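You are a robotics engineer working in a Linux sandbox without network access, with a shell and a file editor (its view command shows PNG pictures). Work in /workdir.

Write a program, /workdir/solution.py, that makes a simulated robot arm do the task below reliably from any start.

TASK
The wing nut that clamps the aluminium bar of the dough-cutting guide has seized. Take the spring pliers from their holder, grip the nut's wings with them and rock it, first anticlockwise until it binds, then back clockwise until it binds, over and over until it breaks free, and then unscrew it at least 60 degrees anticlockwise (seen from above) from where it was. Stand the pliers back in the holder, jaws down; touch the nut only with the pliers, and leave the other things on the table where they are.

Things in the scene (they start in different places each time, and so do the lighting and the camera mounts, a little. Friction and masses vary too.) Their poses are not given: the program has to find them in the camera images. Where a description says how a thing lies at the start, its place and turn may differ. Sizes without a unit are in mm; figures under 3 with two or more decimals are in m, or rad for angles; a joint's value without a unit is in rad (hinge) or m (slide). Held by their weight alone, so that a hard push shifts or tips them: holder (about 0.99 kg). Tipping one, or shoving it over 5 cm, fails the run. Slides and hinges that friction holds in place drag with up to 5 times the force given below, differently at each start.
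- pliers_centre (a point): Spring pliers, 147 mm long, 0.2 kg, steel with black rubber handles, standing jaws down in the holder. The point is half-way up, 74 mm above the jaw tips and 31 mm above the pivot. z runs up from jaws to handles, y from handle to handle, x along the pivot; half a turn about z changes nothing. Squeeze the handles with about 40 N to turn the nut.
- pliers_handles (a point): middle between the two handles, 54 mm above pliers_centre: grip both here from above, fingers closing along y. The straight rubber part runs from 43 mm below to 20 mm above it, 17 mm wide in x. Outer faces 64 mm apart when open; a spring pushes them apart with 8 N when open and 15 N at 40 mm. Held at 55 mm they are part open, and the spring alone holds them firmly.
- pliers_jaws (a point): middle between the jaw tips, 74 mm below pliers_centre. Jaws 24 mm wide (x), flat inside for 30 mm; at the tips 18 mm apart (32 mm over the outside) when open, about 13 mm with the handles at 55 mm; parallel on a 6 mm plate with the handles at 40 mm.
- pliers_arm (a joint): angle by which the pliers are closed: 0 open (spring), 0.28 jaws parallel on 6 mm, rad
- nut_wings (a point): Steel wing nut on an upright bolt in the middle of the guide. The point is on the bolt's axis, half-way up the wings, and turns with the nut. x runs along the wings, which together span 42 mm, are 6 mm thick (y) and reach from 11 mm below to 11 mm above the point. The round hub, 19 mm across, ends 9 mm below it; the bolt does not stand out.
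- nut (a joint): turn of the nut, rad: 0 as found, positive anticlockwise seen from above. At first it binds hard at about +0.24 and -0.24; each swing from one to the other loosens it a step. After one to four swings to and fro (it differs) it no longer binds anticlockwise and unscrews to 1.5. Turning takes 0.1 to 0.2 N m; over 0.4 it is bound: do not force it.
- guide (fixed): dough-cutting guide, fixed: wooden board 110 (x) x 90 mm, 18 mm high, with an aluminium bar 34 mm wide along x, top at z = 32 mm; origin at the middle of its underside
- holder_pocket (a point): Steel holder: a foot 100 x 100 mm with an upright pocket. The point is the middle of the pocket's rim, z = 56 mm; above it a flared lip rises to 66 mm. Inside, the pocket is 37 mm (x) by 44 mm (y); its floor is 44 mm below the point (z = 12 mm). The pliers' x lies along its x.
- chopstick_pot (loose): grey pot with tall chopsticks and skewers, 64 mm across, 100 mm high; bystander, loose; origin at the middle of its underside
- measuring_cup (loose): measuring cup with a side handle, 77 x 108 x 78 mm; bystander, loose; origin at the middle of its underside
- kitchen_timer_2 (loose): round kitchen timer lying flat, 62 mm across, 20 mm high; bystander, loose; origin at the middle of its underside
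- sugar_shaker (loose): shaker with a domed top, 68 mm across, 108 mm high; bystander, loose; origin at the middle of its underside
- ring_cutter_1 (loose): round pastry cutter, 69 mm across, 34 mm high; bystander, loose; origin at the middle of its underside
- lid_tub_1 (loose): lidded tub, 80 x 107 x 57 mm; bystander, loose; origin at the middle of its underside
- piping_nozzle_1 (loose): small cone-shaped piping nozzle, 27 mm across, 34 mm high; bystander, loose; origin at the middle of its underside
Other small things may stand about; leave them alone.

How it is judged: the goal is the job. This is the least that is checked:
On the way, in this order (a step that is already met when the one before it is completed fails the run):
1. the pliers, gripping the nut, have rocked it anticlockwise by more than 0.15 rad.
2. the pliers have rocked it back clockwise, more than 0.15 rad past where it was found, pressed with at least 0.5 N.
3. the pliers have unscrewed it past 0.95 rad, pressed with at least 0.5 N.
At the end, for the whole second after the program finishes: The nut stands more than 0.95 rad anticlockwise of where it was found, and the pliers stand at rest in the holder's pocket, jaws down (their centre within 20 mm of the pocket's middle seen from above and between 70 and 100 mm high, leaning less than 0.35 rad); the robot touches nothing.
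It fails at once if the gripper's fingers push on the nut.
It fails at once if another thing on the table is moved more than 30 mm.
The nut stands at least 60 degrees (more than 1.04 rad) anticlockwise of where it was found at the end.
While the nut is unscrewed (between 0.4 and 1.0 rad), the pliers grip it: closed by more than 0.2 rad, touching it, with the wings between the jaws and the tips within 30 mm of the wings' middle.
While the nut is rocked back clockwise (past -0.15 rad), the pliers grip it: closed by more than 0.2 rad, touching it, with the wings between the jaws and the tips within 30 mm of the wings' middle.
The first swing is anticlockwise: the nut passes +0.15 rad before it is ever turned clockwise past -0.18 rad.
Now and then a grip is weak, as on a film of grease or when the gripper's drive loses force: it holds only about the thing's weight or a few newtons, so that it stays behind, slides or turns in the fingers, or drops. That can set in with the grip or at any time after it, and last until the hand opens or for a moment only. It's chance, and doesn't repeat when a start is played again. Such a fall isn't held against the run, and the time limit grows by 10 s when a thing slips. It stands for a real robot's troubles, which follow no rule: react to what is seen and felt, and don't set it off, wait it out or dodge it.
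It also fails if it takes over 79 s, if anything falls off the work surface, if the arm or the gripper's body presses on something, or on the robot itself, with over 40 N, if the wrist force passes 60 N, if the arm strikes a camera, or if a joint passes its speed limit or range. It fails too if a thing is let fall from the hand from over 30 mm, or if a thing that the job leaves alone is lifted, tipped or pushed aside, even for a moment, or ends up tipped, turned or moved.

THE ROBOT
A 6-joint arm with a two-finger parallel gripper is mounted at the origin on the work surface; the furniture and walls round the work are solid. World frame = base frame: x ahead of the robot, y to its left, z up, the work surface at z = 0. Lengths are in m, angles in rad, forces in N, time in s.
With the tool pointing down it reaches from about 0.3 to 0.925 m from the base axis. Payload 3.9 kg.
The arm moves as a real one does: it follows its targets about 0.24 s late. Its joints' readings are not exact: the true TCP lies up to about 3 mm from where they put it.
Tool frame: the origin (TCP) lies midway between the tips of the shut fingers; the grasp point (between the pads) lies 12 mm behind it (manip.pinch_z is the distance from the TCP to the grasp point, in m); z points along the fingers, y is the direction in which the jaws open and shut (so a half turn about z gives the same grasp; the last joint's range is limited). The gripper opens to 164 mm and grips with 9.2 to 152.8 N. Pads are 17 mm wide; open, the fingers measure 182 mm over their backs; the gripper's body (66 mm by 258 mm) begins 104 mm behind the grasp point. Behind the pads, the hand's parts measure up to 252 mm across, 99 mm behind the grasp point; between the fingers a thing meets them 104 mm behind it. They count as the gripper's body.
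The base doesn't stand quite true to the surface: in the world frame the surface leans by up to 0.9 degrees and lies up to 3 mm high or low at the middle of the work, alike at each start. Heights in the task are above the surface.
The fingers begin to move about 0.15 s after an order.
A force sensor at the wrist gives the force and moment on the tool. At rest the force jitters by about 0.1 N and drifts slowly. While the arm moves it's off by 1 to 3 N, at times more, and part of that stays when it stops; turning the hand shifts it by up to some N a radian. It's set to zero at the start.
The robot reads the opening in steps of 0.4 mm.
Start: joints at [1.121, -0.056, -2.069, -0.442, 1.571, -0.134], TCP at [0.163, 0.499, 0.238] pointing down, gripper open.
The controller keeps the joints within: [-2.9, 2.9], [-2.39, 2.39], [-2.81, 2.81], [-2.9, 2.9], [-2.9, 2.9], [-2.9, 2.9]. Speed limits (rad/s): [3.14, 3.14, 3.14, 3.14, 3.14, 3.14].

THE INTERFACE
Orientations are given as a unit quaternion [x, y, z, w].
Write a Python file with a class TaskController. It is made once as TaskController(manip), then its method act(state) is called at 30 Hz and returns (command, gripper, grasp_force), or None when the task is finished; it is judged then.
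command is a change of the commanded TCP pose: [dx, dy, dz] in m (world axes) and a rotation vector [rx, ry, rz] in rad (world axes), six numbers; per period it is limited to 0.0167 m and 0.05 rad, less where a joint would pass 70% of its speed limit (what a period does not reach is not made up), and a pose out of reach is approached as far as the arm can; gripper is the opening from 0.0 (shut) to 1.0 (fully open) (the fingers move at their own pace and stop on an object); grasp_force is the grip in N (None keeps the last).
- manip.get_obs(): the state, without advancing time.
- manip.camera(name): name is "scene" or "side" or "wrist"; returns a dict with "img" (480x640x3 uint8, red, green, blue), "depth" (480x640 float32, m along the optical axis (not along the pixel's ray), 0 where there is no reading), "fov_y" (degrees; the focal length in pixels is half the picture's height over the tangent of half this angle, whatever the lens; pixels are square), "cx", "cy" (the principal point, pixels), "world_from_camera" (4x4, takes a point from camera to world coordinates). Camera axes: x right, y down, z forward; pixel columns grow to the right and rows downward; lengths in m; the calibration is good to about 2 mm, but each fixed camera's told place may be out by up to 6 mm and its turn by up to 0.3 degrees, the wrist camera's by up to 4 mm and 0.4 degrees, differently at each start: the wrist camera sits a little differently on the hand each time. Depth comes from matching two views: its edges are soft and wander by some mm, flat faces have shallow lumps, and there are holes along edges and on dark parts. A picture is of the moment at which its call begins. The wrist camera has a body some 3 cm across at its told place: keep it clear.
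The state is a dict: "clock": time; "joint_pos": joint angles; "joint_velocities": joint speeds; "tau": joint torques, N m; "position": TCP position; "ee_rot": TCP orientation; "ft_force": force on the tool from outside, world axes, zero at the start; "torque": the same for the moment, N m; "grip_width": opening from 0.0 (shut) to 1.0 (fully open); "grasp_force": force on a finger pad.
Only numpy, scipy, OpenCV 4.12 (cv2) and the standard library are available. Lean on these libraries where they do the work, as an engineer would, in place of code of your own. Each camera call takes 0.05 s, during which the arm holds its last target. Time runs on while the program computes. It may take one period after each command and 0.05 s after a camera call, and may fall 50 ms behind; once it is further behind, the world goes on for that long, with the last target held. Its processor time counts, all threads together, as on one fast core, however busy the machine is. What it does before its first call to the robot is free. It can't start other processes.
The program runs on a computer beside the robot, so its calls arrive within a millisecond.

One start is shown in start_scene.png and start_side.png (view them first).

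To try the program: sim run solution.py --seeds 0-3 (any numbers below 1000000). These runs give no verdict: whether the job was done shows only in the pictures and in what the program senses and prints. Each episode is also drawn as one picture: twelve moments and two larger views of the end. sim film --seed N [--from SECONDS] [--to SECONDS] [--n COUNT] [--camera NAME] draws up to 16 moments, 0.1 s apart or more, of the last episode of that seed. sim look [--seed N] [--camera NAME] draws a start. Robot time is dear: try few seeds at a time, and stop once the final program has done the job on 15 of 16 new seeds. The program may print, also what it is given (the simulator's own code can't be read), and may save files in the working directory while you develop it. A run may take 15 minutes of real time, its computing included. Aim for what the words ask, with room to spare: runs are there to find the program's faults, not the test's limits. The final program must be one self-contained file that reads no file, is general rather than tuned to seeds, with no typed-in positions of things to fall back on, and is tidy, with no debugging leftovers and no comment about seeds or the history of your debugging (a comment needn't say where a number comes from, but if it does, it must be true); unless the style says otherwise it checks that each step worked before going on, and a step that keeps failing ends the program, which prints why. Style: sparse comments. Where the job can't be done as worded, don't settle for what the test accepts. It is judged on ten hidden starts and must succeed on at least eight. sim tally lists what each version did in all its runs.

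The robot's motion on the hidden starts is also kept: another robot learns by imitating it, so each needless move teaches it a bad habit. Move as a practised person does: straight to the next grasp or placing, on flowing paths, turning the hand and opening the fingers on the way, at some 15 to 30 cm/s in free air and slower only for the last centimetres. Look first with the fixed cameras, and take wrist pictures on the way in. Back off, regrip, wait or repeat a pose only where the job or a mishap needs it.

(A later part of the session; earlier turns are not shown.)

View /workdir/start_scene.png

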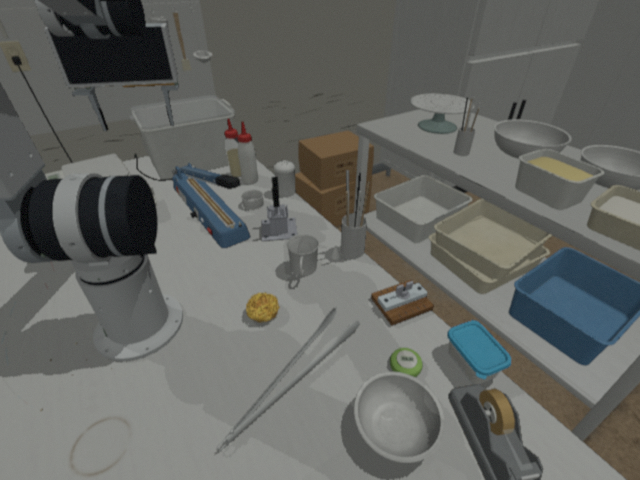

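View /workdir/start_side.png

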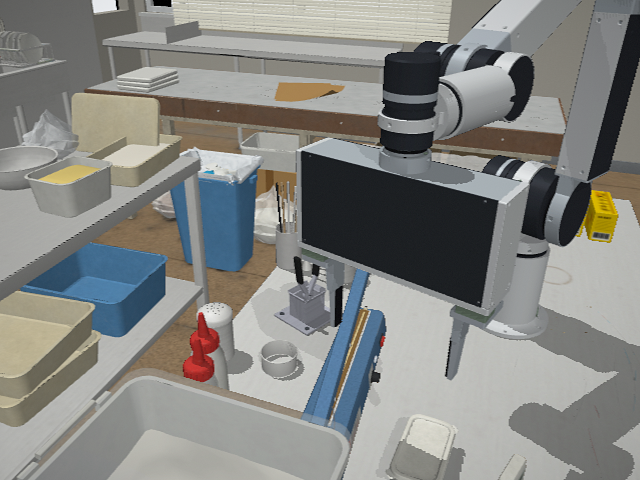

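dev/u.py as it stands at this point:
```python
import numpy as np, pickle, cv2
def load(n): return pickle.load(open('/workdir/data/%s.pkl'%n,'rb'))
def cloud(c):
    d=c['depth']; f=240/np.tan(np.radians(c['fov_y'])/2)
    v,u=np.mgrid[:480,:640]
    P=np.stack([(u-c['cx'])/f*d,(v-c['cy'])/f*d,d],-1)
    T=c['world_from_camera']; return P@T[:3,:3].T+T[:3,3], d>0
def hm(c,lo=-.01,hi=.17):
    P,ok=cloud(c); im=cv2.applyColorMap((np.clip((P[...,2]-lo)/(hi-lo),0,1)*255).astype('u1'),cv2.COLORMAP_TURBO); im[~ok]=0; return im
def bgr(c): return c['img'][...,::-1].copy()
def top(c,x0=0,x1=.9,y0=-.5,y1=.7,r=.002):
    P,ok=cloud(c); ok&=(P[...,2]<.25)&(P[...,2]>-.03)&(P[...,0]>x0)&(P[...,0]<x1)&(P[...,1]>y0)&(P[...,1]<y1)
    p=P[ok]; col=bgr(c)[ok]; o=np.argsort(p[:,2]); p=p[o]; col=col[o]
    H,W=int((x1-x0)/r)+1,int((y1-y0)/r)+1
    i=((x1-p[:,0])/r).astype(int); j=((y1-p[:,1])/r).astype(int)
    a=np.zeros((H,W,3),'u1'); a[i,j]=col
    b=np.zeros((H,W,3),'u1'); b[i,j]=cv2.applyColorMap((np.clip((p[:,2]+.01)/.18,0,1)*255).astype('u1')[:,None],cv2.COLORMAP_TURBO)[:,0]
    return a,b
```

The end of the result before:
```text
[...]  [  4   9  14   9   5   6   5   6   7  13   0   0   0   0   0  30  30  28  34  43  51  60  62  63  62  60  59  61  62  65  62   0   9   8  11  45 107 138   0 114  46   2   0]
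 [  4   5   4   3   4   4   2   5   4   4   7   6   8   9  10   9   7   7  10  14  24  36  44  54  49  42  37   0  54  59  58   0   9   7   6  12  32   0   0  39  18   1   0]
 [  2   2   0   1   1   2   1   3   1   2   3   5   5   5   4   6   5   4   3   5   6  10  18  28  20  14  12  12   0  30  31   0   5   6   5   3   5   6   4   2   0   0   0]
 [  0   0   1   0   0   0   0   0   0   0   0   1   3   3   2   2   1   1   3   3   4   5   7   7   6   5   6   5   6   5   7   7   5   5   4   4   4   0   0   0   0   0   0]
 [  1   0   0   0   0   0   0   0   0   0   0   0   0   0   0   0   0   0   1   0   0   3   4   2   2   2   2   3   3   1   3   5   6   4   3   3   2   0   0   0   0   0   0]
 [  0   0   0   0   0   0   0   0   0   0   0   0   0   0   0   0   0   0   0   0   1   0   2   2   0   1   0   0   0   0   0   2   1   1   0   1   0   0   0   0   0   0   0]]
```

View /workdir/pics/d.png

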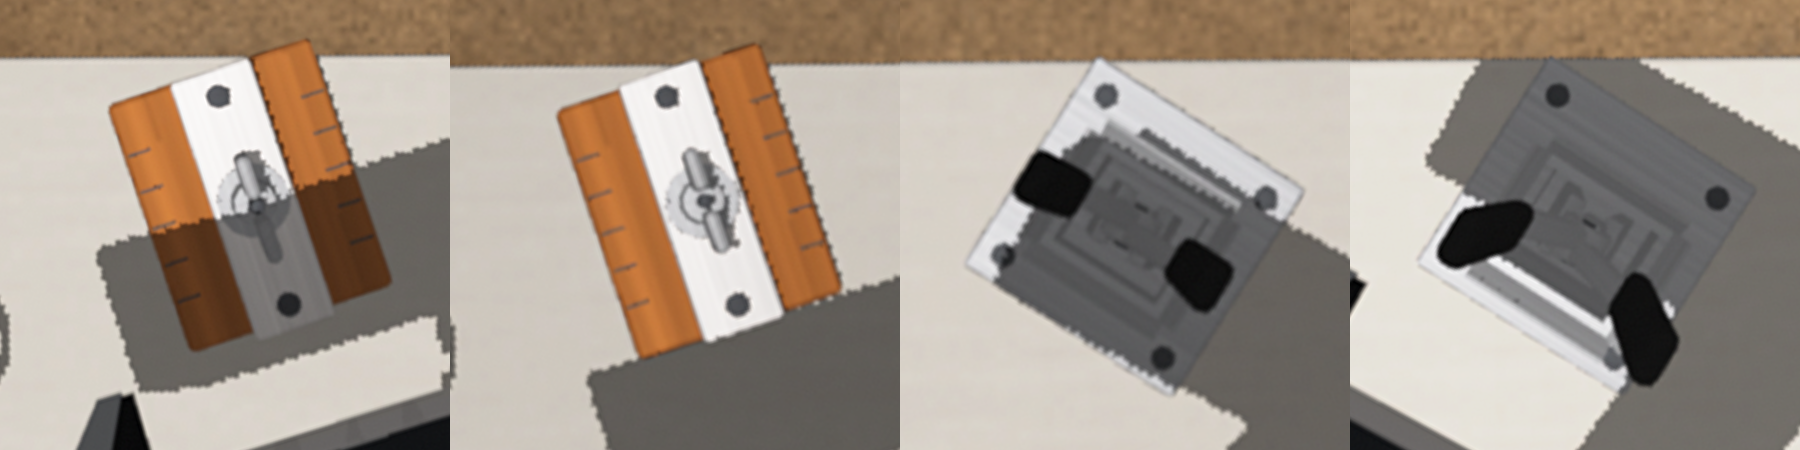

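```bash
cd /workdir; cat > dev/percep.py <<'E'
import cv2
import numpy as np
from scipy.optimize import least_squares
from scipy.spatial.transform import Rotation

cv2.setNumThreads(1)

STROKE = 0.164
BODY_FACE = 0.033
GUIDE_SCREWS = np.array([[0.044, 0, 0.033], [-0.044, 0, 0.033]])
HOLDER_SCREWS = np.array([[x, y, 0.006] for x in (-0.038, 0.038) for y in (-0.038, 0.038)])


def wrap(angle, period=np.pi):
    return (angle + period / 2) % period - period / 2


def rot_z(yaw):
    c, s = np.cos(yaw), np.sin(yaw)
    return np.array([[c, -s, 0], [s, c, 0], [0, 0, 1]])


def grid(*axes):
    return np.stack(np.meshgrid(*axes, indexing="ij"), -1).reshape(-1, len(axes))


def placed(model, poses):
    """Model points at each of the poses (x, y, yaw): poses x points x 3."""
    poses = np.atleast_2d(poses).astype(np.float32)
    model = model.astype(np.float32)
    c, s = np.cos(poses[:, 2:]), np.sin(poses[:, 2:])
    x = poses[:, :1] + c * model[:, 0] - s * model[:, 1]
    y = poses[:, 1:2] + s * model[:, 0] + c * model[:, 1]
    return np.stack([x, y, np.broadcast_to(model[:, 2], x.shape)], -1)


class View:
    """One picture, with its camera's pose in some frame."""

    def __init__(self, shot, pose):
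        self.shot, self.img, self.depth = shot, shot["img"], shot["depth"]
        self.f = self.depth.shape[0] / 2 / np.tan(np.radians(shot["fov_y"]) / 2)
        self.c = np.array([shot["cx"], shot["cy"]], np.float32)
        self.R, self.t = pose[:3, :3].astype(np.float32), pose[:3, 3].astype(np.float32)
        self.grey = cv2.cvtColor(self.img, cv2.COLOR_RGB2GRAY)

    def project(self, points):
        q = ((points.reshape(-1, 3) - self.t) @ self.R).reshape(points.shape)
        return (q[..., :2] / q[..., 2:] * float(self.f) + self.c).astype(np.float32), q[..., 2]

    def sample(self, image, points, outside=0):
        uv, _ = self.project(points)
        return cv2.remap(image, uv, None, cv2.INTER_LINEAR, borderValue=outside)

    def cloud(self, step=1, rows=slice(0, None), cols=slice(0, None)):
        v, u = (np.arange(n, dtype=np.float32)[s][::step] for n, s in zip(self.depth.shape, (rows, cols)))
        d = self.depth[rows, cols][::step, ::step]
        rays = np.stack(np.broadcast_arrays((u - self.c[0]) / self.f, (v[:, None] - self.c[1]) / self.f, 1), -1)
        points = (rays * d[..., None]).reshape(-1, 3).astype(np.float32) @ self.R.T + self.t
        points[d.ravel() <= 0] = np.nan
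        return points.reshape(*d.shape, 3)

    def cloud_near(self, centre, radius):
        uv, z = self.project(np.array([centre], np.float32))
        (u, v), r = uv[0], self.f * radius / z[0]
        rows, cols = (slice(max(int(m - r), 0), max(int(m + r), 0)) for m in (v, u))
        points = self.cloud(1, rows, cols).reshape(-1, 3)
        return points[np.linalg.norm(points - centre, axis=1) < radius]


def level(pose, shot, step=6):
    """The camera's pose, corrected in tilt and height so that the surface it sees is z = 0."""
    p = View(shot, pose).cloud(step).reshape(-1, 3)
    p = p[(abs(p[:, 2]) < 0.02) & (np.hypot(p[:, 0], p[:, 1]) < 0.8)]
    A = np.c_[p[:, :2], np.ones(len(p))]
    plane = np.array([0, 0, np.median(p[:, 2])])
    for band in (0.008, 0.004, 0.003):
        on = abs(A @ plane - p[:, 2]) < band
        plane = np.linalg.lstsq(A[on], p[on, 2], rcond=None)[0]
    shear = np.eye(4)
    shear[2, [0, 1, 3]] = -plane
    return plane


def flatten(pose, plane):
    """The pose in a frame whose z = 0 is the plane z = a x + b y + c."""
    centre = np.array([pose[0, 3], pose[1, 3], plane @ [pose[0, 3], pose[1, 3], 1]])
    turn = Rotation.from_rotvec([-plane[1], plane[0], 0]).as_matrix()
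    out = np.eye(4)
    out[:3, :3] = turn @ pose[:3, :3]
    out[:3, 3] = turn @ (pose[:3, 3] - centre) + [centre[0], centre[1], 0]
    return out


def best_pose(score, centres):
    poses = np.array([[*c, a] for c in centres for a in np.arange(12) * np.pi / 12])
    best = poses[np.argmax(score(poses))]
    for step in (0.004, 0.0015):
        k = np.arange(-3, 4)
        poses = best + grid(k * step, k * step, k * step * 22)
        scores = score(poses)
        best = poses[np.argmax(scores)]
    return best, scores.max()


def cells(points, size=0.008):
    return np.unique(np.round(points[:, :2] / size), axis=0) * size


def survey(view):
    cloud = view.cloud()
    h = np.nan_to_num(cloud[..., 2], nan=-1)
    reach = np.hypot(cloud[..., 0], cloud[..., 1])
    usable = (reach > 0.3) & (reach < 0.85) & (cloud[..., 0] > 0.1)
    hsv = cv2.cvtColor(view.img, cv2.COLOR_RGB2HSV)
    white = np.median(view.grey[::4, ::4][(abs(h) < 0.004)[::4, ::4]])
    wood = (hsv[..., 0] > 4) & (hsv[..., 0] < 18) & (hsv[..., 1] > 100) & (h > 0.006) & (h < 0.028) & usable
    metal = (hsv[..., 1] < 60) & (h > 0.022) & (h < 0.042)
    wood_f, metal_f = wood.astype(np.float32), metal.astype(np.float32)
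    board = grid(np.linspace(-0.051, 0.051, 7), [-0.041, -0.032, -0.023, 0.023, 0.032, 0.041], [0.018])
    bar = grid(np.linspace(-0.051, 0.051, 8), [-0.012, 0.012], [0.032])

    def guide_score(poses):
        return (view.sample(wood_f, placed(board, poses)).mean(1) * view.sample(metal_f, placed(bar, poses)).mean(1))

    n, labels, stats, _ = cv2.connectedComponentsWithStats(cv2.dilate(wood.astype(np.uint8), np.ones((5, 5))))
    near = grid(*[np.arange(-0.04, 0.041, 0.01)] * 2)
    blobs = [np.median(cloud[wood & (labels == i)], 0) for i in 1 + np.argsort(-stats[1:, 4])[:4]]
    guide = best_pose(guide_score, np.vstack([b[:2] + near for b in blobs]))

    black = np.clip((0.36 - view.grey / white) / 0.12, 0, 1).astype(np.float32)
    lip = ((h > 0.045) & (h < 0.075)).astype(np.float32)
    low = ((h > -0.004) & (h < 0.011)).astype(np.float32)
    log = np.log(view.grey.astype(np.float32) + 5)
    spots = np.clip(cv2.morphologyEx(log, cv2.MORPH_BLACKHAT, np.ones((7, 7))) / 0.4, 0, 1) * low
    handles = np.array([[x, s * (0.028 + (z - 0.14) * 0.28), z] for x in (-0.005, 0.005) for s in (-1, 1)
                        for z in np.linspace(0.1, 0.156, 5)])
    rim = np.array([[0.024 * x, 0.027 * y, 0.06] for x in (-1, 0, 1) for y in (-1, 0, 1) if x or y])

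    def holder_score(poses):
        return (view.sample(black, placed(handles, poses)).mean(1) * view.sample(lip, placed(rim, poses)).mean(1)
                * (1 + view.sample(spots, placed(HOLDER_SCREWS, poses)).mean(1)))

    centres = cells(cloud[usable & (h > 0.03) & (h < 0.09)])
    over = view.sample(cv2.dilate(black, np.ones((5, 19))), np.c_[centres, np.full(len(centres), 0.125)][None])[0]
    holder = best_pose(holder_score, centres[over > 0.5])
    return guide, holder


def mount_error(shot, pose, width):
    p = View(shot, pose).cloud(2, slice(240, None)).reshape(-1, 3)
    face = p[(abs(p[:, 0] - BODY_FACE) < 0.008) & (p[:, 2] > -0.17) & (p[:, 2] < -0.13)]
    dx = np.median(face[:, 0]) - BODY_FACE
    pads = p[(abs(p[:, 0] - dx) < 0.005) & (abs(abs(p[:, 1]) - width / 2) < 0.009) & (p[:, 2] < -0.005) & (p[:, 2] > -0.05)]
    l, r = pads[pads[:, 1] > 0, 1], pads[pads[:, 1] < 0, 1]
    return dx, (np.median(l) + np.median(r)) / 2, np.median(l)-np.median(r), len(l), len(r)
E
cd dev; cat > t1.py <<'E'
from u import *
from percep import *
import time
np.set_printoptions(precision=4,suppress=True)
def tool(st):
    T=np.eye(4);T[:3,:3]=Rotation.from_quat(st['ee_rot']).as_matrix();T[:3,3]=st['position'];return T
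ims=[]
for i in range(18):
    d=load('s%d'%i);c=d['scene'];t=time.process_time()
    pl=level(c['world_from_camera'],c);v=View(c,flatten(c['world_from_camera'],pl))
    g,h=survey(v);t=time.process_time()-t
    w=d['wrist'];T=np.linalg.inv(tool(d['st']))@w['world_from_camera']
    me=mount_error(w,T,.164)
    # rgb pad edges
    V=View(w,T);ys=[]
    for s in(-1,1):
        y=np.arange(.072,.092,.0001); P=np.array([[[x+me[0],s*yy,0] for yy in y] for x in np.linspace(-.005,.005,9)])
        pr=np.log(V.sample(V.img.max(2).astype('f4'),P).mean(0)); gr=cv2.GaussianBlur(np.gradient(np.exp(pr))[None],(0,0),3)[0]; ys.append(s*y[gr.argmin()])
    print(i,g[0],round(g[1],2),h[0],round(h[1],2),round(t,2),np.array(me[:3])*1000,me[3:],round(np.mean(ys)*1000,2),round(np.diff(ys)[0]*1000,1))
    im=cv2.resize(bgr(c),None,fx=3,fy=3,interpolation=cv2.INTER_CUBIC)
    for M,p in((GUIDE_SCREWS,g[0]),(np.r_[HOLDER_SCREWS,[[0,.032,.16],[0,-.032,.16]]],h[0])):
        uv=v.project(placed(M,p))[0][0]*3+1
        o=im.copy()
        for q in uv: cv2.circle(o,tuple(q.round().astype(int)),2,(0,0,255),-1)
        a,b=uv.mean(0).astype(int); ims.append(o[b-130:b+90,a-100:a+100])
cv2.imwrite('../pics/d.png',np.vstack([np.hstack(ims[k:k+9]) for k in range(0,36,9)]))
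E
OPENBLAS_NUM_THREADS=1 python3 t1.py
```

View /workdir/pics/d.png

```text
0 [0.4849 0.181  0.3168] 0.43 [ 0.4785 -0.256   2.585 ] 0.76 0.05 [ -2.8562   2.1345 163.9458] (115, 104) 3.0 162.8
1 [ 0.4915 -0.3039  2.9678] 0.58 [0.46   0.0855 0.033 ] 0.79 0.05 [ -2.1383  -1.6149 163.9199] (115, 111) -1.5 164.6
2 [0.4832 0.0769 2.1824] 0.53 [ 0.4495 -0.1745  2.4442] 1.54 0.04 [ -3.3854   1.9077 163.0685] (118, 70) 3.45 161.5
3 [0.429  0.2078 0.    ] 0.54 [ 0.44   -0.144   0.5236] 0.98 0.05 [ -0.5399   1.3694 164.9882] (107, 92) 2.65 162.7
4 [0.5038 0.2056 2.9018] 0.4 [ 0.4375 -0.1735  0.4906] 0.85 0.05 [  0.4073   1.1396 163.3449] (55, 53) 2.35 160.1
5 [0.4257 0.2142 0.9592] 0.7 [ 0.489  -0.231   2.8138] 1.08 0.05 [  2.1066   2.5176 164.4091] (35, 33) 3.25 161.3
6 [ 0.5031  0.082  -0.033 ] 0.21 [ 0.4665 -0.264   3.0008] 0.91 0.05 [ -0.859    2.5937 163.881 ] (86, 107) 3.7 163.8
7 [ 0.4869 -0.27    0.6446] 0.89 [0.448  0.1225 2.651 ] 0.89 0.05 [ -0.6341   0.4228 164.0933] (82, 89) 2.4 161.4
8 [0.4259 0.0298 0.4048] 0.38 [ 0.4745 -0.267   0.5236] 0.66 0.05 [ -1.7079   0.3119 164.1099] (116, 90) 2.25 161.3
9 [ 0.4855 -0.2119  2.9348] 0.56 [0.4065 0.221  2.9458] 0.98 0.06 [ -0.8965   2.9571 163.2107] (95, 84) 3.15 164.7
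10 [0.5047 0.1853 0.121 ] 0.46 [ 0.44  -0.14   0.055] 0.4 0.05 [ -2.6541  -1.4346 162.8612] (90, 81) 0.15 159.3
11 [0.4131 0.2124 2.673 ] 0.48 [ 0.404  -0.1465  2.7918] 1.08 0.05 [ -3.8078   3.0838 164.1487] (101, 95) 4.25 161.1
12 [0.4901 0.228  2.53  ] 0.41 [ 0.488  -0.2225  2.7588] 1.06 0.05 [  0.2822   1.2869 164.8357] (94, 90) 2.25 163.1
13 [ 0.5218 -0.2791  2.3562] 0.56 [0.4215 0.136  2.7588] 0.82 0.06 [ -1.101    3.7608 164.3226] (100, 95) 3.85 165.5
14 [ 0.4837 -0.2422  0.3498] 0.52 [0.48   0.1545 0.5016] 0.47 0.05 [ -2.4656   2.2148 164.2631] (97, 77) 3.0 162.4
15 [0.4723 0.1637 0.4026] 0.58 [ 0.444  -0.1135  0.6116] 0.96 0.06 [  0.0023  -2.2319 164.8293] (93, 108) -0.1 161.4
16 [ 0.4732 -0.2376  0.5236] 0.83 [0.4425 0.1465 2.739 ] 1.11 0.05 [ -2.9393   0.5703 164.7123] (155, 116) 2.75 162.3
17 [0.4366 0.1858 0.121 ] 0.55 [ 0.496  -0.232   0.5236] 0.92 0.05 [  1.4427   0.884  163.9482] (90, 82) 1.1 166.2
```

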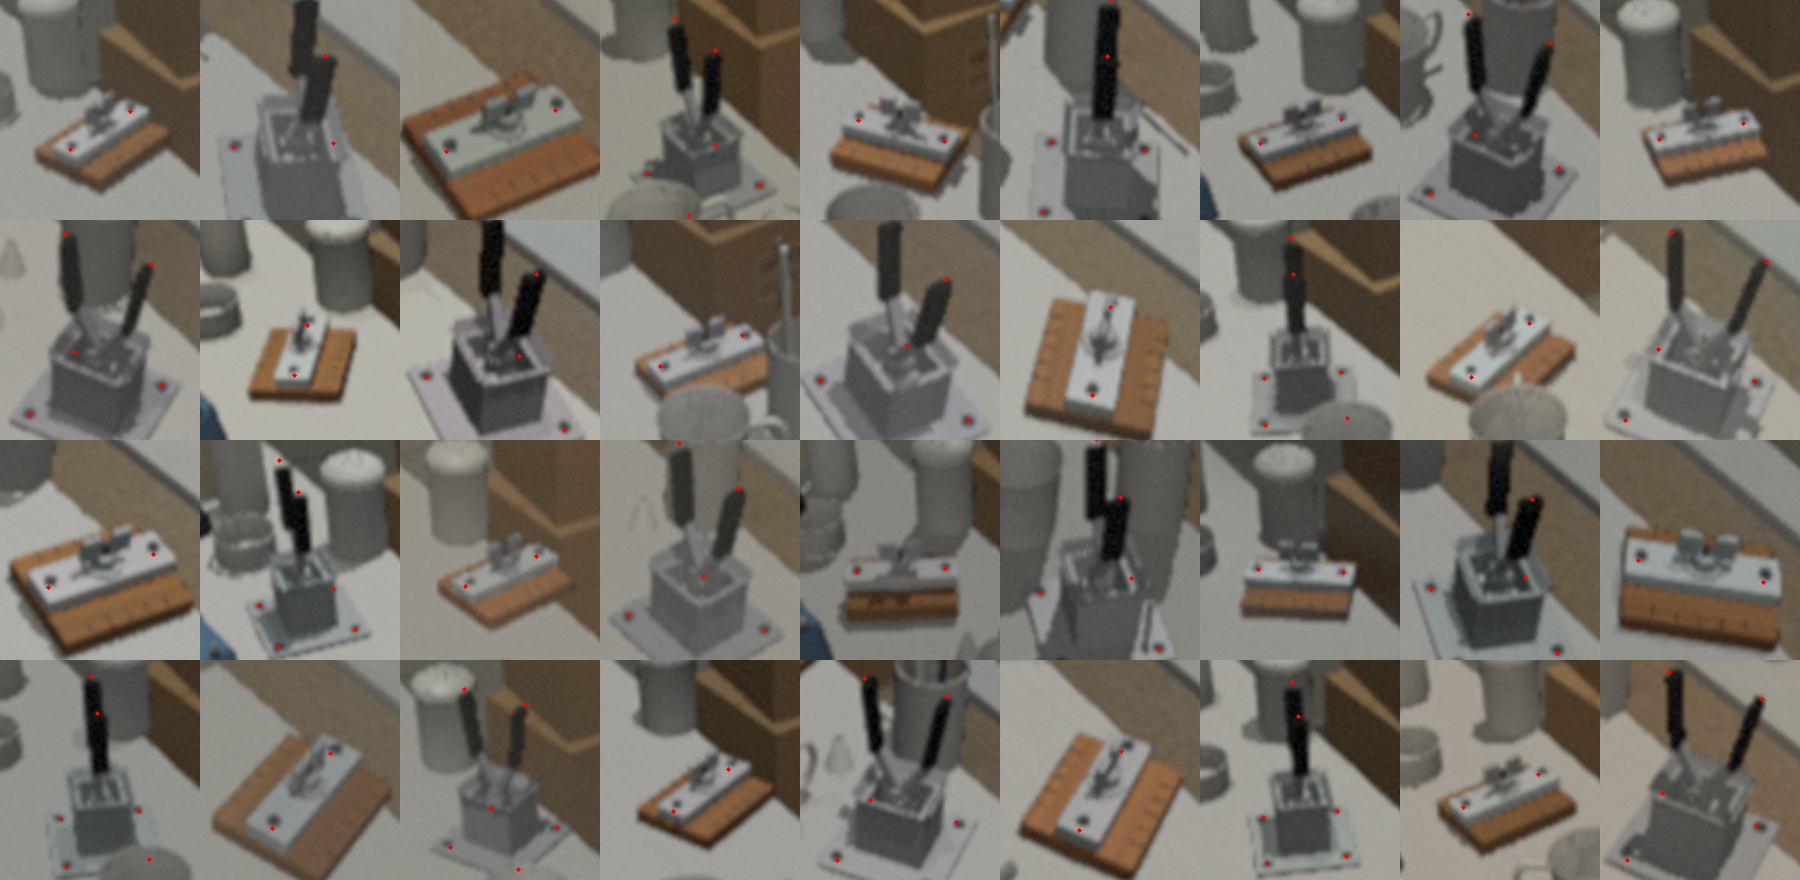

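```bash
cd /workdir; sed -i 's|(0.36 - view.grey / white) / 0.12|(0.46 - view.grey / white) / 0.15|' dev/percep.py
cat > dev/ctl.py <<'E'


def find_screws(view, model, pose, z0, reach):
    """Pose (x, y, yaw) at which the model's dark screw heads match the picture, or None."""
    res, half = 0.0005, 170
    k = np.arange(-half, half + 1) * res
    plane = np.stack(np.broadcast_arrays(pose[0] + k, pose[1] + k[:, None], z0 + model[0, 2]), -1).astype(np.float32)
    flat = np.log(view.sample(view.grey, plane).astype(np.float32) + 5)
    smooth = cv2.GaussianBlur(flat, (0, 0), 1)
    ring = np.zeros((29, 29), np.uint8)
    for a in np.arange(16) * np.pi / 8:
        ring[round(14 + 14 * np.sin(a)), round(14 + 14 * np.cos(a))] = 1
    core = cv2.getStructuringElement(cv2.MORPH_ELLIPSE, (11, 11))
    spot = cv2.GaussianBlur(np.clip(cv2.erode(smooth, ring) - cv2.dilate(smooth, core), 0, 0.5), (0, 0), 1.5)
    peaks = np.argwhere((spot > 0.12) & (spot == cv2.dilate(spot, core)))
    found = []
    for i, j in peaks:
        if min(i, j) < 8 or max(i, j) > 2 * half - 8:
            continue
        m = cv2.moments(spot[i - 8:i + 9, j - 8:j + 9])
        found.append(pose[:2] + (np.array([j + m["m10"] / m["m00"], i + m["m01"] / m["m00"]]) - 8 - half) * res)
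    if len(found) < 2:
        return None
    found = np.array(found)
    gaps = np.linalg.norm(placed(model, pose)[0, :, None, :2] - found, axis=2)
    seen = gaps.min(1) < reach
    if seen.sum() < 2:
        return None
    a, b = model[seen, :2], found[gaps.argmin(1)[seen]]
    za, zb = (a - a.mean(0)) @ [1, 1j], (b - b.mean(0)) @ [1, 1j]
    yaw = np.angle(np.sum(zb * za.conj()))
    if abs(zb - za * np.exp(1j * yaw)).max() > 0.002:
        return None
    return np.r_[b.mean(0) - rot_z(yaw)[:2, :2] @ a.mean(0), pose[2] + wrap(yaw - pose[2])]


def surface_height(view, centre):
    p = view.cloud(5).reshape(-1, 3)
    z = p[(np.linalg.norm(p[:, :2] - centre[:2], axis=1) < 0.12) & (abs(p[:, 2]) < 0.014), 2]
    return np.median(z[abs(z - np.median(z)) < 0.003]) if len(z) > 100 else None


def find_wings(view, centre, z0):
    p = view.cloud_near(np.r_[centre[:2], z0 + 0.06], 0.032)
    p = p[p[:, 2] > z0 + 0.056, :2] - centre[:2]
    if len(p) < 60:
        return None
    return np.angle(np.sum((p @ [1, 1j]) ** 2)) / 2, p.mean(0), len(p)


def rounded(points, radii):
    points = np.array(points, float)
    out = [points[0]]
    u = np.linspace(0, 1, 20)[:, None]
    for i, radius in enumerate(radii, 1):
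        a, b, c = out[-1], points[i], points[i + 1]
        la, lc = np.linalg.norm(a - b), np.linalg.norm(c - b)
        room = lc if i == len(radii) else lc / 2
        a, c = b + (a - b) * min(1, radius / max(la, 1e-6)), b + (c - b) * min(radius, room) / max(lc, 1e-6)
        out.extend((1 - u) ** 2 * a + 2 * u * (1 - u) * b + u ** 2 * c)
    out = np.array(out + [points[-1]])
    s = np.r_[0, np.cumsum(np.linalg.norm(np.diff(out, axis=0), axis=1) + 1e-9)]
    even = np.linspace(0, s[-1], max(int(s[-1] / 0.002), 8))
    return np.stack([np.interp(even, s, c) for c in out.T], 1), even


def smoothstep(u):
    u = np.clip(u, 0, 1)
    return u * u * (3 - 2 * u)


class TaskController:
    def __init__(self, manip):
        self.manip = manip
        self.script = self.run()
        self.opening, self.force = STROKE, 40.0
        self.mount = np.zeros(3)
        self.shot_at = -1

    def act(self, state):
        self.state = state
        return next(self.script, None)

    def tool(self):
        T = np.eye(4)
        T[:3, :3] = Rotation.from_quat(self.state["ee_rot"]).as_matrix()
        T[:3, 3] = self.state["position"]
        return T

    def pose(self):
        T = self.tool()
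        yaw = np.arctan2(T[1, 0], T[0, 0])
        q = self.state["joint_pos"]
        return np.r_[T[:3, 3], q[0] - q[5] + wrap(yaw - q[0] + q[5], 2 * np.pi)]

    def step(self, target):
        d = target - self.cmd
        d[:3] *= min(1, 0.016 / max(np.linalg.norm(d[:3]), 1e-9))
        d[3] = np.clip(d[3], -0.048, 0.048)
        self.cmd = self.cmd + d
        return np.r_[d[:3], 0, 0, d[3]], self.opening / STROKE, self.force

    def hold(self, seconds):
        end = self.state["clock"] + seconds
        while self.state["clock"] < end:
            yield self.step(self.cmd)

    def wrist(self):
        shot = self.manip.camera("wrist")
        self.shot_at = self.state["clock"]
        pose = shot["world_from_camera"].copy()
        pose[:3, 3] -= self.tool()[:3, :3] @ self.mount
        return View(shot, pose)

    def glide(self, via, radii, goal, slow_in=0.03, watch=None):
        first = goal()
        path, s = rounded([self.cmd[:3], *via, first[:3]], radii)
        yaw = self.cmd[3] + (first[3] - self.cmd[3]) * smoothstep(s / max(s[-1] - 0.06, s[-1] / 2))
        v = np.minimum(0.27, 1.1 / (abs(np.gradient(yaw, s)) + 1e-6))
        v[s > s[-1] - slow_in] = 0.07
        v[0] = v[-1] = 0
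        gain = 2 * 0.7 * s[1]
        for i in range(1, len(s)):
            v[i] = min(v[i], np.sqrt(v[i - 1] ** 2 + gain))
        for i in range(len(s) - 2, -1, -1):
            v[i] = min(v[i], np.sqrt(v[i + 1] ** 2 + gain))
        times = np.r_[0, np.cumsum(2 * s[1] / (v[1:] + v[:-1]))]
        path = np.c_[path, yaw]
        t, last, shift = 0, self.state["clock"] - 1 / 30, np.zeros(4)
        while t < times[-1] or abs(goal() - self.cmd).max() > 0.0003:
            if watch:
                watch()
            t += min(self.state["clock"] - last, 0.06)
            last = self.state["clock"]
            shift += 0.25 * ((goal() - first) * smoothstep(2 * t / times[-1]) - shift)
            yield self.step(np.array([np.interp(t, times, c) for c in path.T]) + shift)

    def in_sight(self, point):
        T = self.tool() @ self.camera_in_tool
        q = T[:3, :3].T @ (point - T[:3, 3])
        return abs(q[0] / q[2]) < 0.5 and -0.35 < q[1] / q[2] < 0.03

    def run(self):
        self.cmd = self.pose()
        shot = self.manip.camera("scene")
        view = View(shot, flatten(shot["world_from_camera"], level(shot["world_from_camera"], shot)))
        (self.guide, _), (self.holder, _) = survey(view)
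        shot = self.manip.camera("wrist")
        self.camera_in_tool = np.linalg.inv(self.tool()) @ shot["world_from_camera"]
        self.mount[:2] = mount_error(shot, self.camera_in_tool, STROKE)[:2]
        print('coarse', self.guide, self.holder, self.mount)
        self.zh = self.zg = 0
        self.holder[2] = wrap(self.holder[2]); self.guide[2] = wrap(self.guide[2]); self.wings = self.guide[2]
        def watch():
            if self.state["clock"] < self.shot_at + 0.25: return
            g, h = self.in_sight(np.r_[self.guide[:2], 0.05]), self.in_sight(np.r_[self.holder[:2], 0.03])
            if not (g or h): return
            view = self.wrist()
            if g:
                z = surface_height(view, self.guide)
                r = find_screws(view, GUIDE_SCREWS, self.guide, z or 0, 0.02)
                if r is not None and z is not None: self.guide, self.zg = r, z
                w = find_wings(view, self.guide, self.zg)
                if w is not None and self.opening > .07: self.wings = w[0]
                print('%.2f guide' % self.state["clock"], z, r, w)
            if h:
                z = surface_height(view, self.holder)
                r = find_screws(view, HOLDER_SCREWS, self.holder, z or 0, 0.015)
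                if r is not None and z is not None and self.state['position'][2] > .17: self.holder, self.zh = r, z
                print('%.2f holder' % self.state["clock"], z, r)
        self.opening = 0.09
        hx = self.holder[:2]
        yield from self.glide([[*(0.6 * self.cmd[:2] + 0.4 * hx), 0.28], [*hx, 0.28]], [0.1, 0.09], lambda: np.r_[self.holder[:2], self.zh + 0.131, self.holder[2]], watch=watch)
        yield from self.hold(0.25)
        self.wrist()
        self.opening = 0.057
        yield from self.hold(0.7)
        self.wrist()
        hx, gx = self.holder[:2], self.guide[:2]
        yield from self.glide([[*hx, 0.25], [0.35, -0.03, 0.25], [*gx, 0.25]], [0.05, 0.15, 0.05], lambda: np.r_[self.guide[:2], self.zg + 0.119 + 0.078, self.wings], watch=watch, slow_in=.01)
        yield from self.hold(0.4)
        self.wrist(); self.manip.camera('side')
        yield from self.glide([], [], lambda: np.r_[self.guide[:2], self.zg + 0.119 + 0.049, self.wings])
        yield from self.hold(0.4)
        self.wrist(); self.manip.camera('side')
        self.opening = 0.03
        yield from self.hold(1.0)
        self.wrist(); self.manip.camera('side')
        y0 = self.cmd[3]
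        for sgn in (1, -1, 1, -1):
            while sgn * self.state['torque'][2] > -0.35 and abs(self.cmd[3] - y0) < .45:
                yield self.step(self.cmd + [0, 0, 0, sgn * .2 / 30])
            self.wrist()
            for i in range(8): yield self.step(self.cmd - [0, 0, 0, sgn * .2 / 30])
        self.opening = .057
        yield from self.hold(.7)
        self.wrist()
E
cat > dev/logger.py <<'E'


import os as _os, pickle as _pk, time as _time
np.set_printoptions(precision=4, suppress=True, linewidth=200)
_Base = TaskController
class _M:
    def __init__(s, m, o): s.m, s.o, s.pinch_z = m, o, m.pinch_z
    def get_obs(s): return s.m.get_obs()
    def camera(s, n):
        st = s.m.get_obs(); c = s.m.camera(n)
        _pk.dump(('cam', n, st, c), s.o.fh); return c
class TaskController(_Base):
    def __init__(s, m):
        s.fh = open('/workdir/data/run_%d.pkl' % _os.getpid(), 'wb'); print('PID', _os.getpid())
        super().__init__(_M(m, s))
    def act(s, st):
        t = _time.process_time()
        r = super().act(st)
        _pk.dump(('st', st, s.cmd.copy(), s.opening, _time.process_time() - t), s.fh); s.fh.flush()
        return r
E
cat > dev/go.sh <<'E'
#!/bin/bash
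# usage: go.sh seeds file...
cd /workdir; seeds=$1; shift; cat "$@" dev/logger.py > dev/build.py
sim run dev/build.py --seeds $seeds | tee dev/last.txt
awk '/^seed [0-9]+: /{s=$2+0} /PID/{system("mv data/run_"$2".pkl data/r"s".pkl")}' dev/last.txt
E
chmod +x dev/go.sh; cat >> dev/u.py <<'E'
from scipy.spatial.transform import Rotation
np.set_printoptions(precision=4,suppress=True,linewidth=220)
def tool(st):
    T=np.eye(4);T[:3,:3]=Rotation.from_quat(st['ee_rot']).as_matrix();T[:3,3]=st['position'];return T
def run(n):
    f=open('/workdir/data/r%s.pkl'%n,'rb');C=[];S=[]
    while True:
        try: r=pickle.load(f)
        except Exception: break
        (C if r[0]=='cam' else S).append(r[1:])
    return C,S
def trace(n,t0=0,t1=99,k=3):
    for st,c,o,dt in run(n)[1][::k]:
        if t0<=st['clock']<=t1:
            T=tool(st);yaw=np.arctan2(T[1,0],T[0,0]);f=lambda v,s:' '.join(s%x for x in v)
            print('%.2f'%st['clock'],'c',f(c[:3]*1e3,'%.1f'),'%.3f'%c[3],'p',f(st['position']*1e3,'%.1f'),'%.3f'%yaw,'F',f(st['ft_force'],'%.1f'),'T',f(st['torque'],'%.2f'),'w %.0f %.1f g %.1f'%(o*1e3,st['grip_width']*164,st['grasp_force']))
E
dev/go.sh 0-1 dev/percep.py dev/ctl.py
```

```text
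seed 0: stopped at 12.40 s: the program stopped with an error, or used up its computing time (12.4 s)
  peaks (forces smoothed over 0.04 s; joint_speed as a share of its limit): {'wrist_N': 20.16, 'joint_speed': 0.25}
  printed:
    Traceback (most recent call last):
      File "/workdir/dev/build.py", line 371, in act
        r = super().act(st)
      File "/workdir/dev/build.py", line 238, in act
        return next(self.script, None)
      File "/workdir/dev/build.py", line 349, in run
        self.wrist()
        ~~~~~~~~~~^^
      File "/workdir/dev/build.py", line 265, in wrist
        shot = self.manip.camera("wrist")
      File "/workdir/dev/build.py", line 364, in camera
        _pk.dump(('cam', n, st, c), s.o.fh); return c
        ~~~~~~~~^^^^^^^^^^^^^^^^^^^^^^^^^^^
    OSError: [Errno 27] File too large
    PID 1311
    coarse [0.4849 0.181  0.3168] [ 0.4785 -0.256   2.596 ] [-0.0028  0.0023  0.    ]
    1.50 guide -0.00060871243 [0.4917 0.1931 0.3273] (np.float64(0.292038336283462), array([-0.    ,  0.0009]), 290)
    2.52 guide 0.0005133152 [0.4902 0.192  0.3311] (np.float64(0.334368096615827), array([-0.0016, -0.0007]), 294)
    2.77 holder -0.0011187792 [ 0.4842 -0.2529 -0.5751]
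    3.02 holder -0.0012028515 [ 0.484  -0.2531 -0.5743]
    3.27 holder -0.0012589395 [ 0.4837 -0.2533 -0.5715]
    3.52 holder -0.001208216 [ 0.4834 -0.2535 -0.5732]
    3.77 holder -0.0013374239 [ 0.4831 -0.2537 -0.5718]
    4.02 holder -0.0014374852 [ 0.4831 -0.2538 -0.5739]
    4.27 holder -0.001580447 [ 0.483  -0.2539 -0.5711]
    5.65 holder -0.0016163439 [ 0.483  -0.2539 -0.5721]
    5.90 holder -0.0015711337 [ 0.483  -0.2539 -0.5721]
    6.15 holder -0.0014367998 [ 0.483  -0.2537 -0.5715]
    6.40 holder -0.0012671053 [ 0.4831 -0.2534 -0.5733]
    6.65 holder -0.0011622161 [ 0.4835 -0.2533 -0.5703]
    6.90 holder -0.0011523515 [ 0.4837 -0.2532 -0.5737]
    7.15 holder -0.0012178868 [ 0.4841 -0.2531 -0.5731]
    7.40 guide 0.0004271418 [0.4901 0.1917 0.3326] (np.float64(0.40520700126715714), array([-0.0014, -0.0013]), 309)
    7.65 guide 6.2927604e-05 [0.4907 0.1917 0.3306] (np.float64(0.3687551844164072), array([ 0.0005, -0.0009]), 282)
    7.90 guide -0.00023879111 [0.4911 0.1916 0.3298] (np.float64(0.3133698785442489), array([ 0.0008, -0.0001]), 244)
    8.15 guide -0.00045895576 [0.4915 0.1917 0.3258] (np.float64(0.39252676962102534), array([0.0004, 0.0002]), 191)
    8.40 guide -0.0006542951 [0.4916 0.1915 0.3259] (np.float64(0.12775006466691222), array([0.0034, 0.0037]), 193)
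seed 1: stopped at 13.90 s: the program stopped with an error, or used up its computing time (13.9 s)
  peaks (forces smoothed over 0.04 s; joint_speed as a share of its limit): {'wrist_N': 23.81, 'joint_speed': 0.27}
  printed:
    Traceback (most recent call last):
      File "/workdir/dev/build.py", line 371, in act
        r = super().act(st)
      File "/workdir/dev/build.py", line 238, in act
        return next(self.script, None)
      File "/workdir/dev/build.py", line 349, in run
        self.wrist()
        ~~~~~~~~~~^^
      File "/workdir/dev/build.py", line 265, in wrist
        shot = self.manip.camera("wrist")
      File "/workdir/dev/build.py", line 364, in camera
        _pk.dump(('cam', n, st, c), s.o.fh); return c
        ~~~~~~~~^^^^^^^^^^^^^^^^^^^^^^^^^^^
    OSError: [Errno 27] File too large
    PID 1310
    coarse [ 0.4915 -0.3039  2.9678] [ 0.46   0.076 -0.143] [-0.0021 -0.0015  0.    ]
    1.57 holder 0.00046756864 None
    1.82 holder 0.00043839216 None
    2.07 holder 0.00024703145 None
    2.32 holder 0.00012594461 None
    2.57 holder -0.00014406443 None
    2.82 holder -0.0003658086 None
    3.07 holder -0.0004247427 None
    4.48 holder -0.00056523085 None
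    4.73 holder -0.00040486455 None
    4.98 holder -0.00021034479 None
    5.23 holder -2.5302172e-05 None
    5.48 holder 2.6151538e-05 None
    5.73 holder 3.3527613e-05 None
    5.98 guide -0.00025498867 [ 0.4986 -0.2993 -0.1524] (np.float64(-0.14384241547023358), array([-0.0004,  0.0008]), 303)
    5.98 holder -2.503395e-05 None
    6.23 guide -0.00055885315 [ 0.4981 -0.2996 -0.1526] (np.float64(-0.1189187319822026), array([0.0011, 0.0006]), 289)
    6.48 guide -0.0007070005 [ 0.4977 -0.3    -0.1514] (np.float64(-0.16448112717914523), array([0.0012, 0.0002]), 216)
    6.73 guide -0.00091043115 [ 0.4968 -0.3003 -0.1513] (np.float64(-0.2127397834381239), array([0.0002, 0.0004]), 205)
    6.98 guide -0.0011382103 None (np.float64(-0.06917407318139226), array([0.0065, 0.0003]), 188)
seed 0 drawn, picture: /workdir/pics/film_21_0.png
seed 1 drawn, picture: /workdir/pics/film_21_1.png
2 run
```

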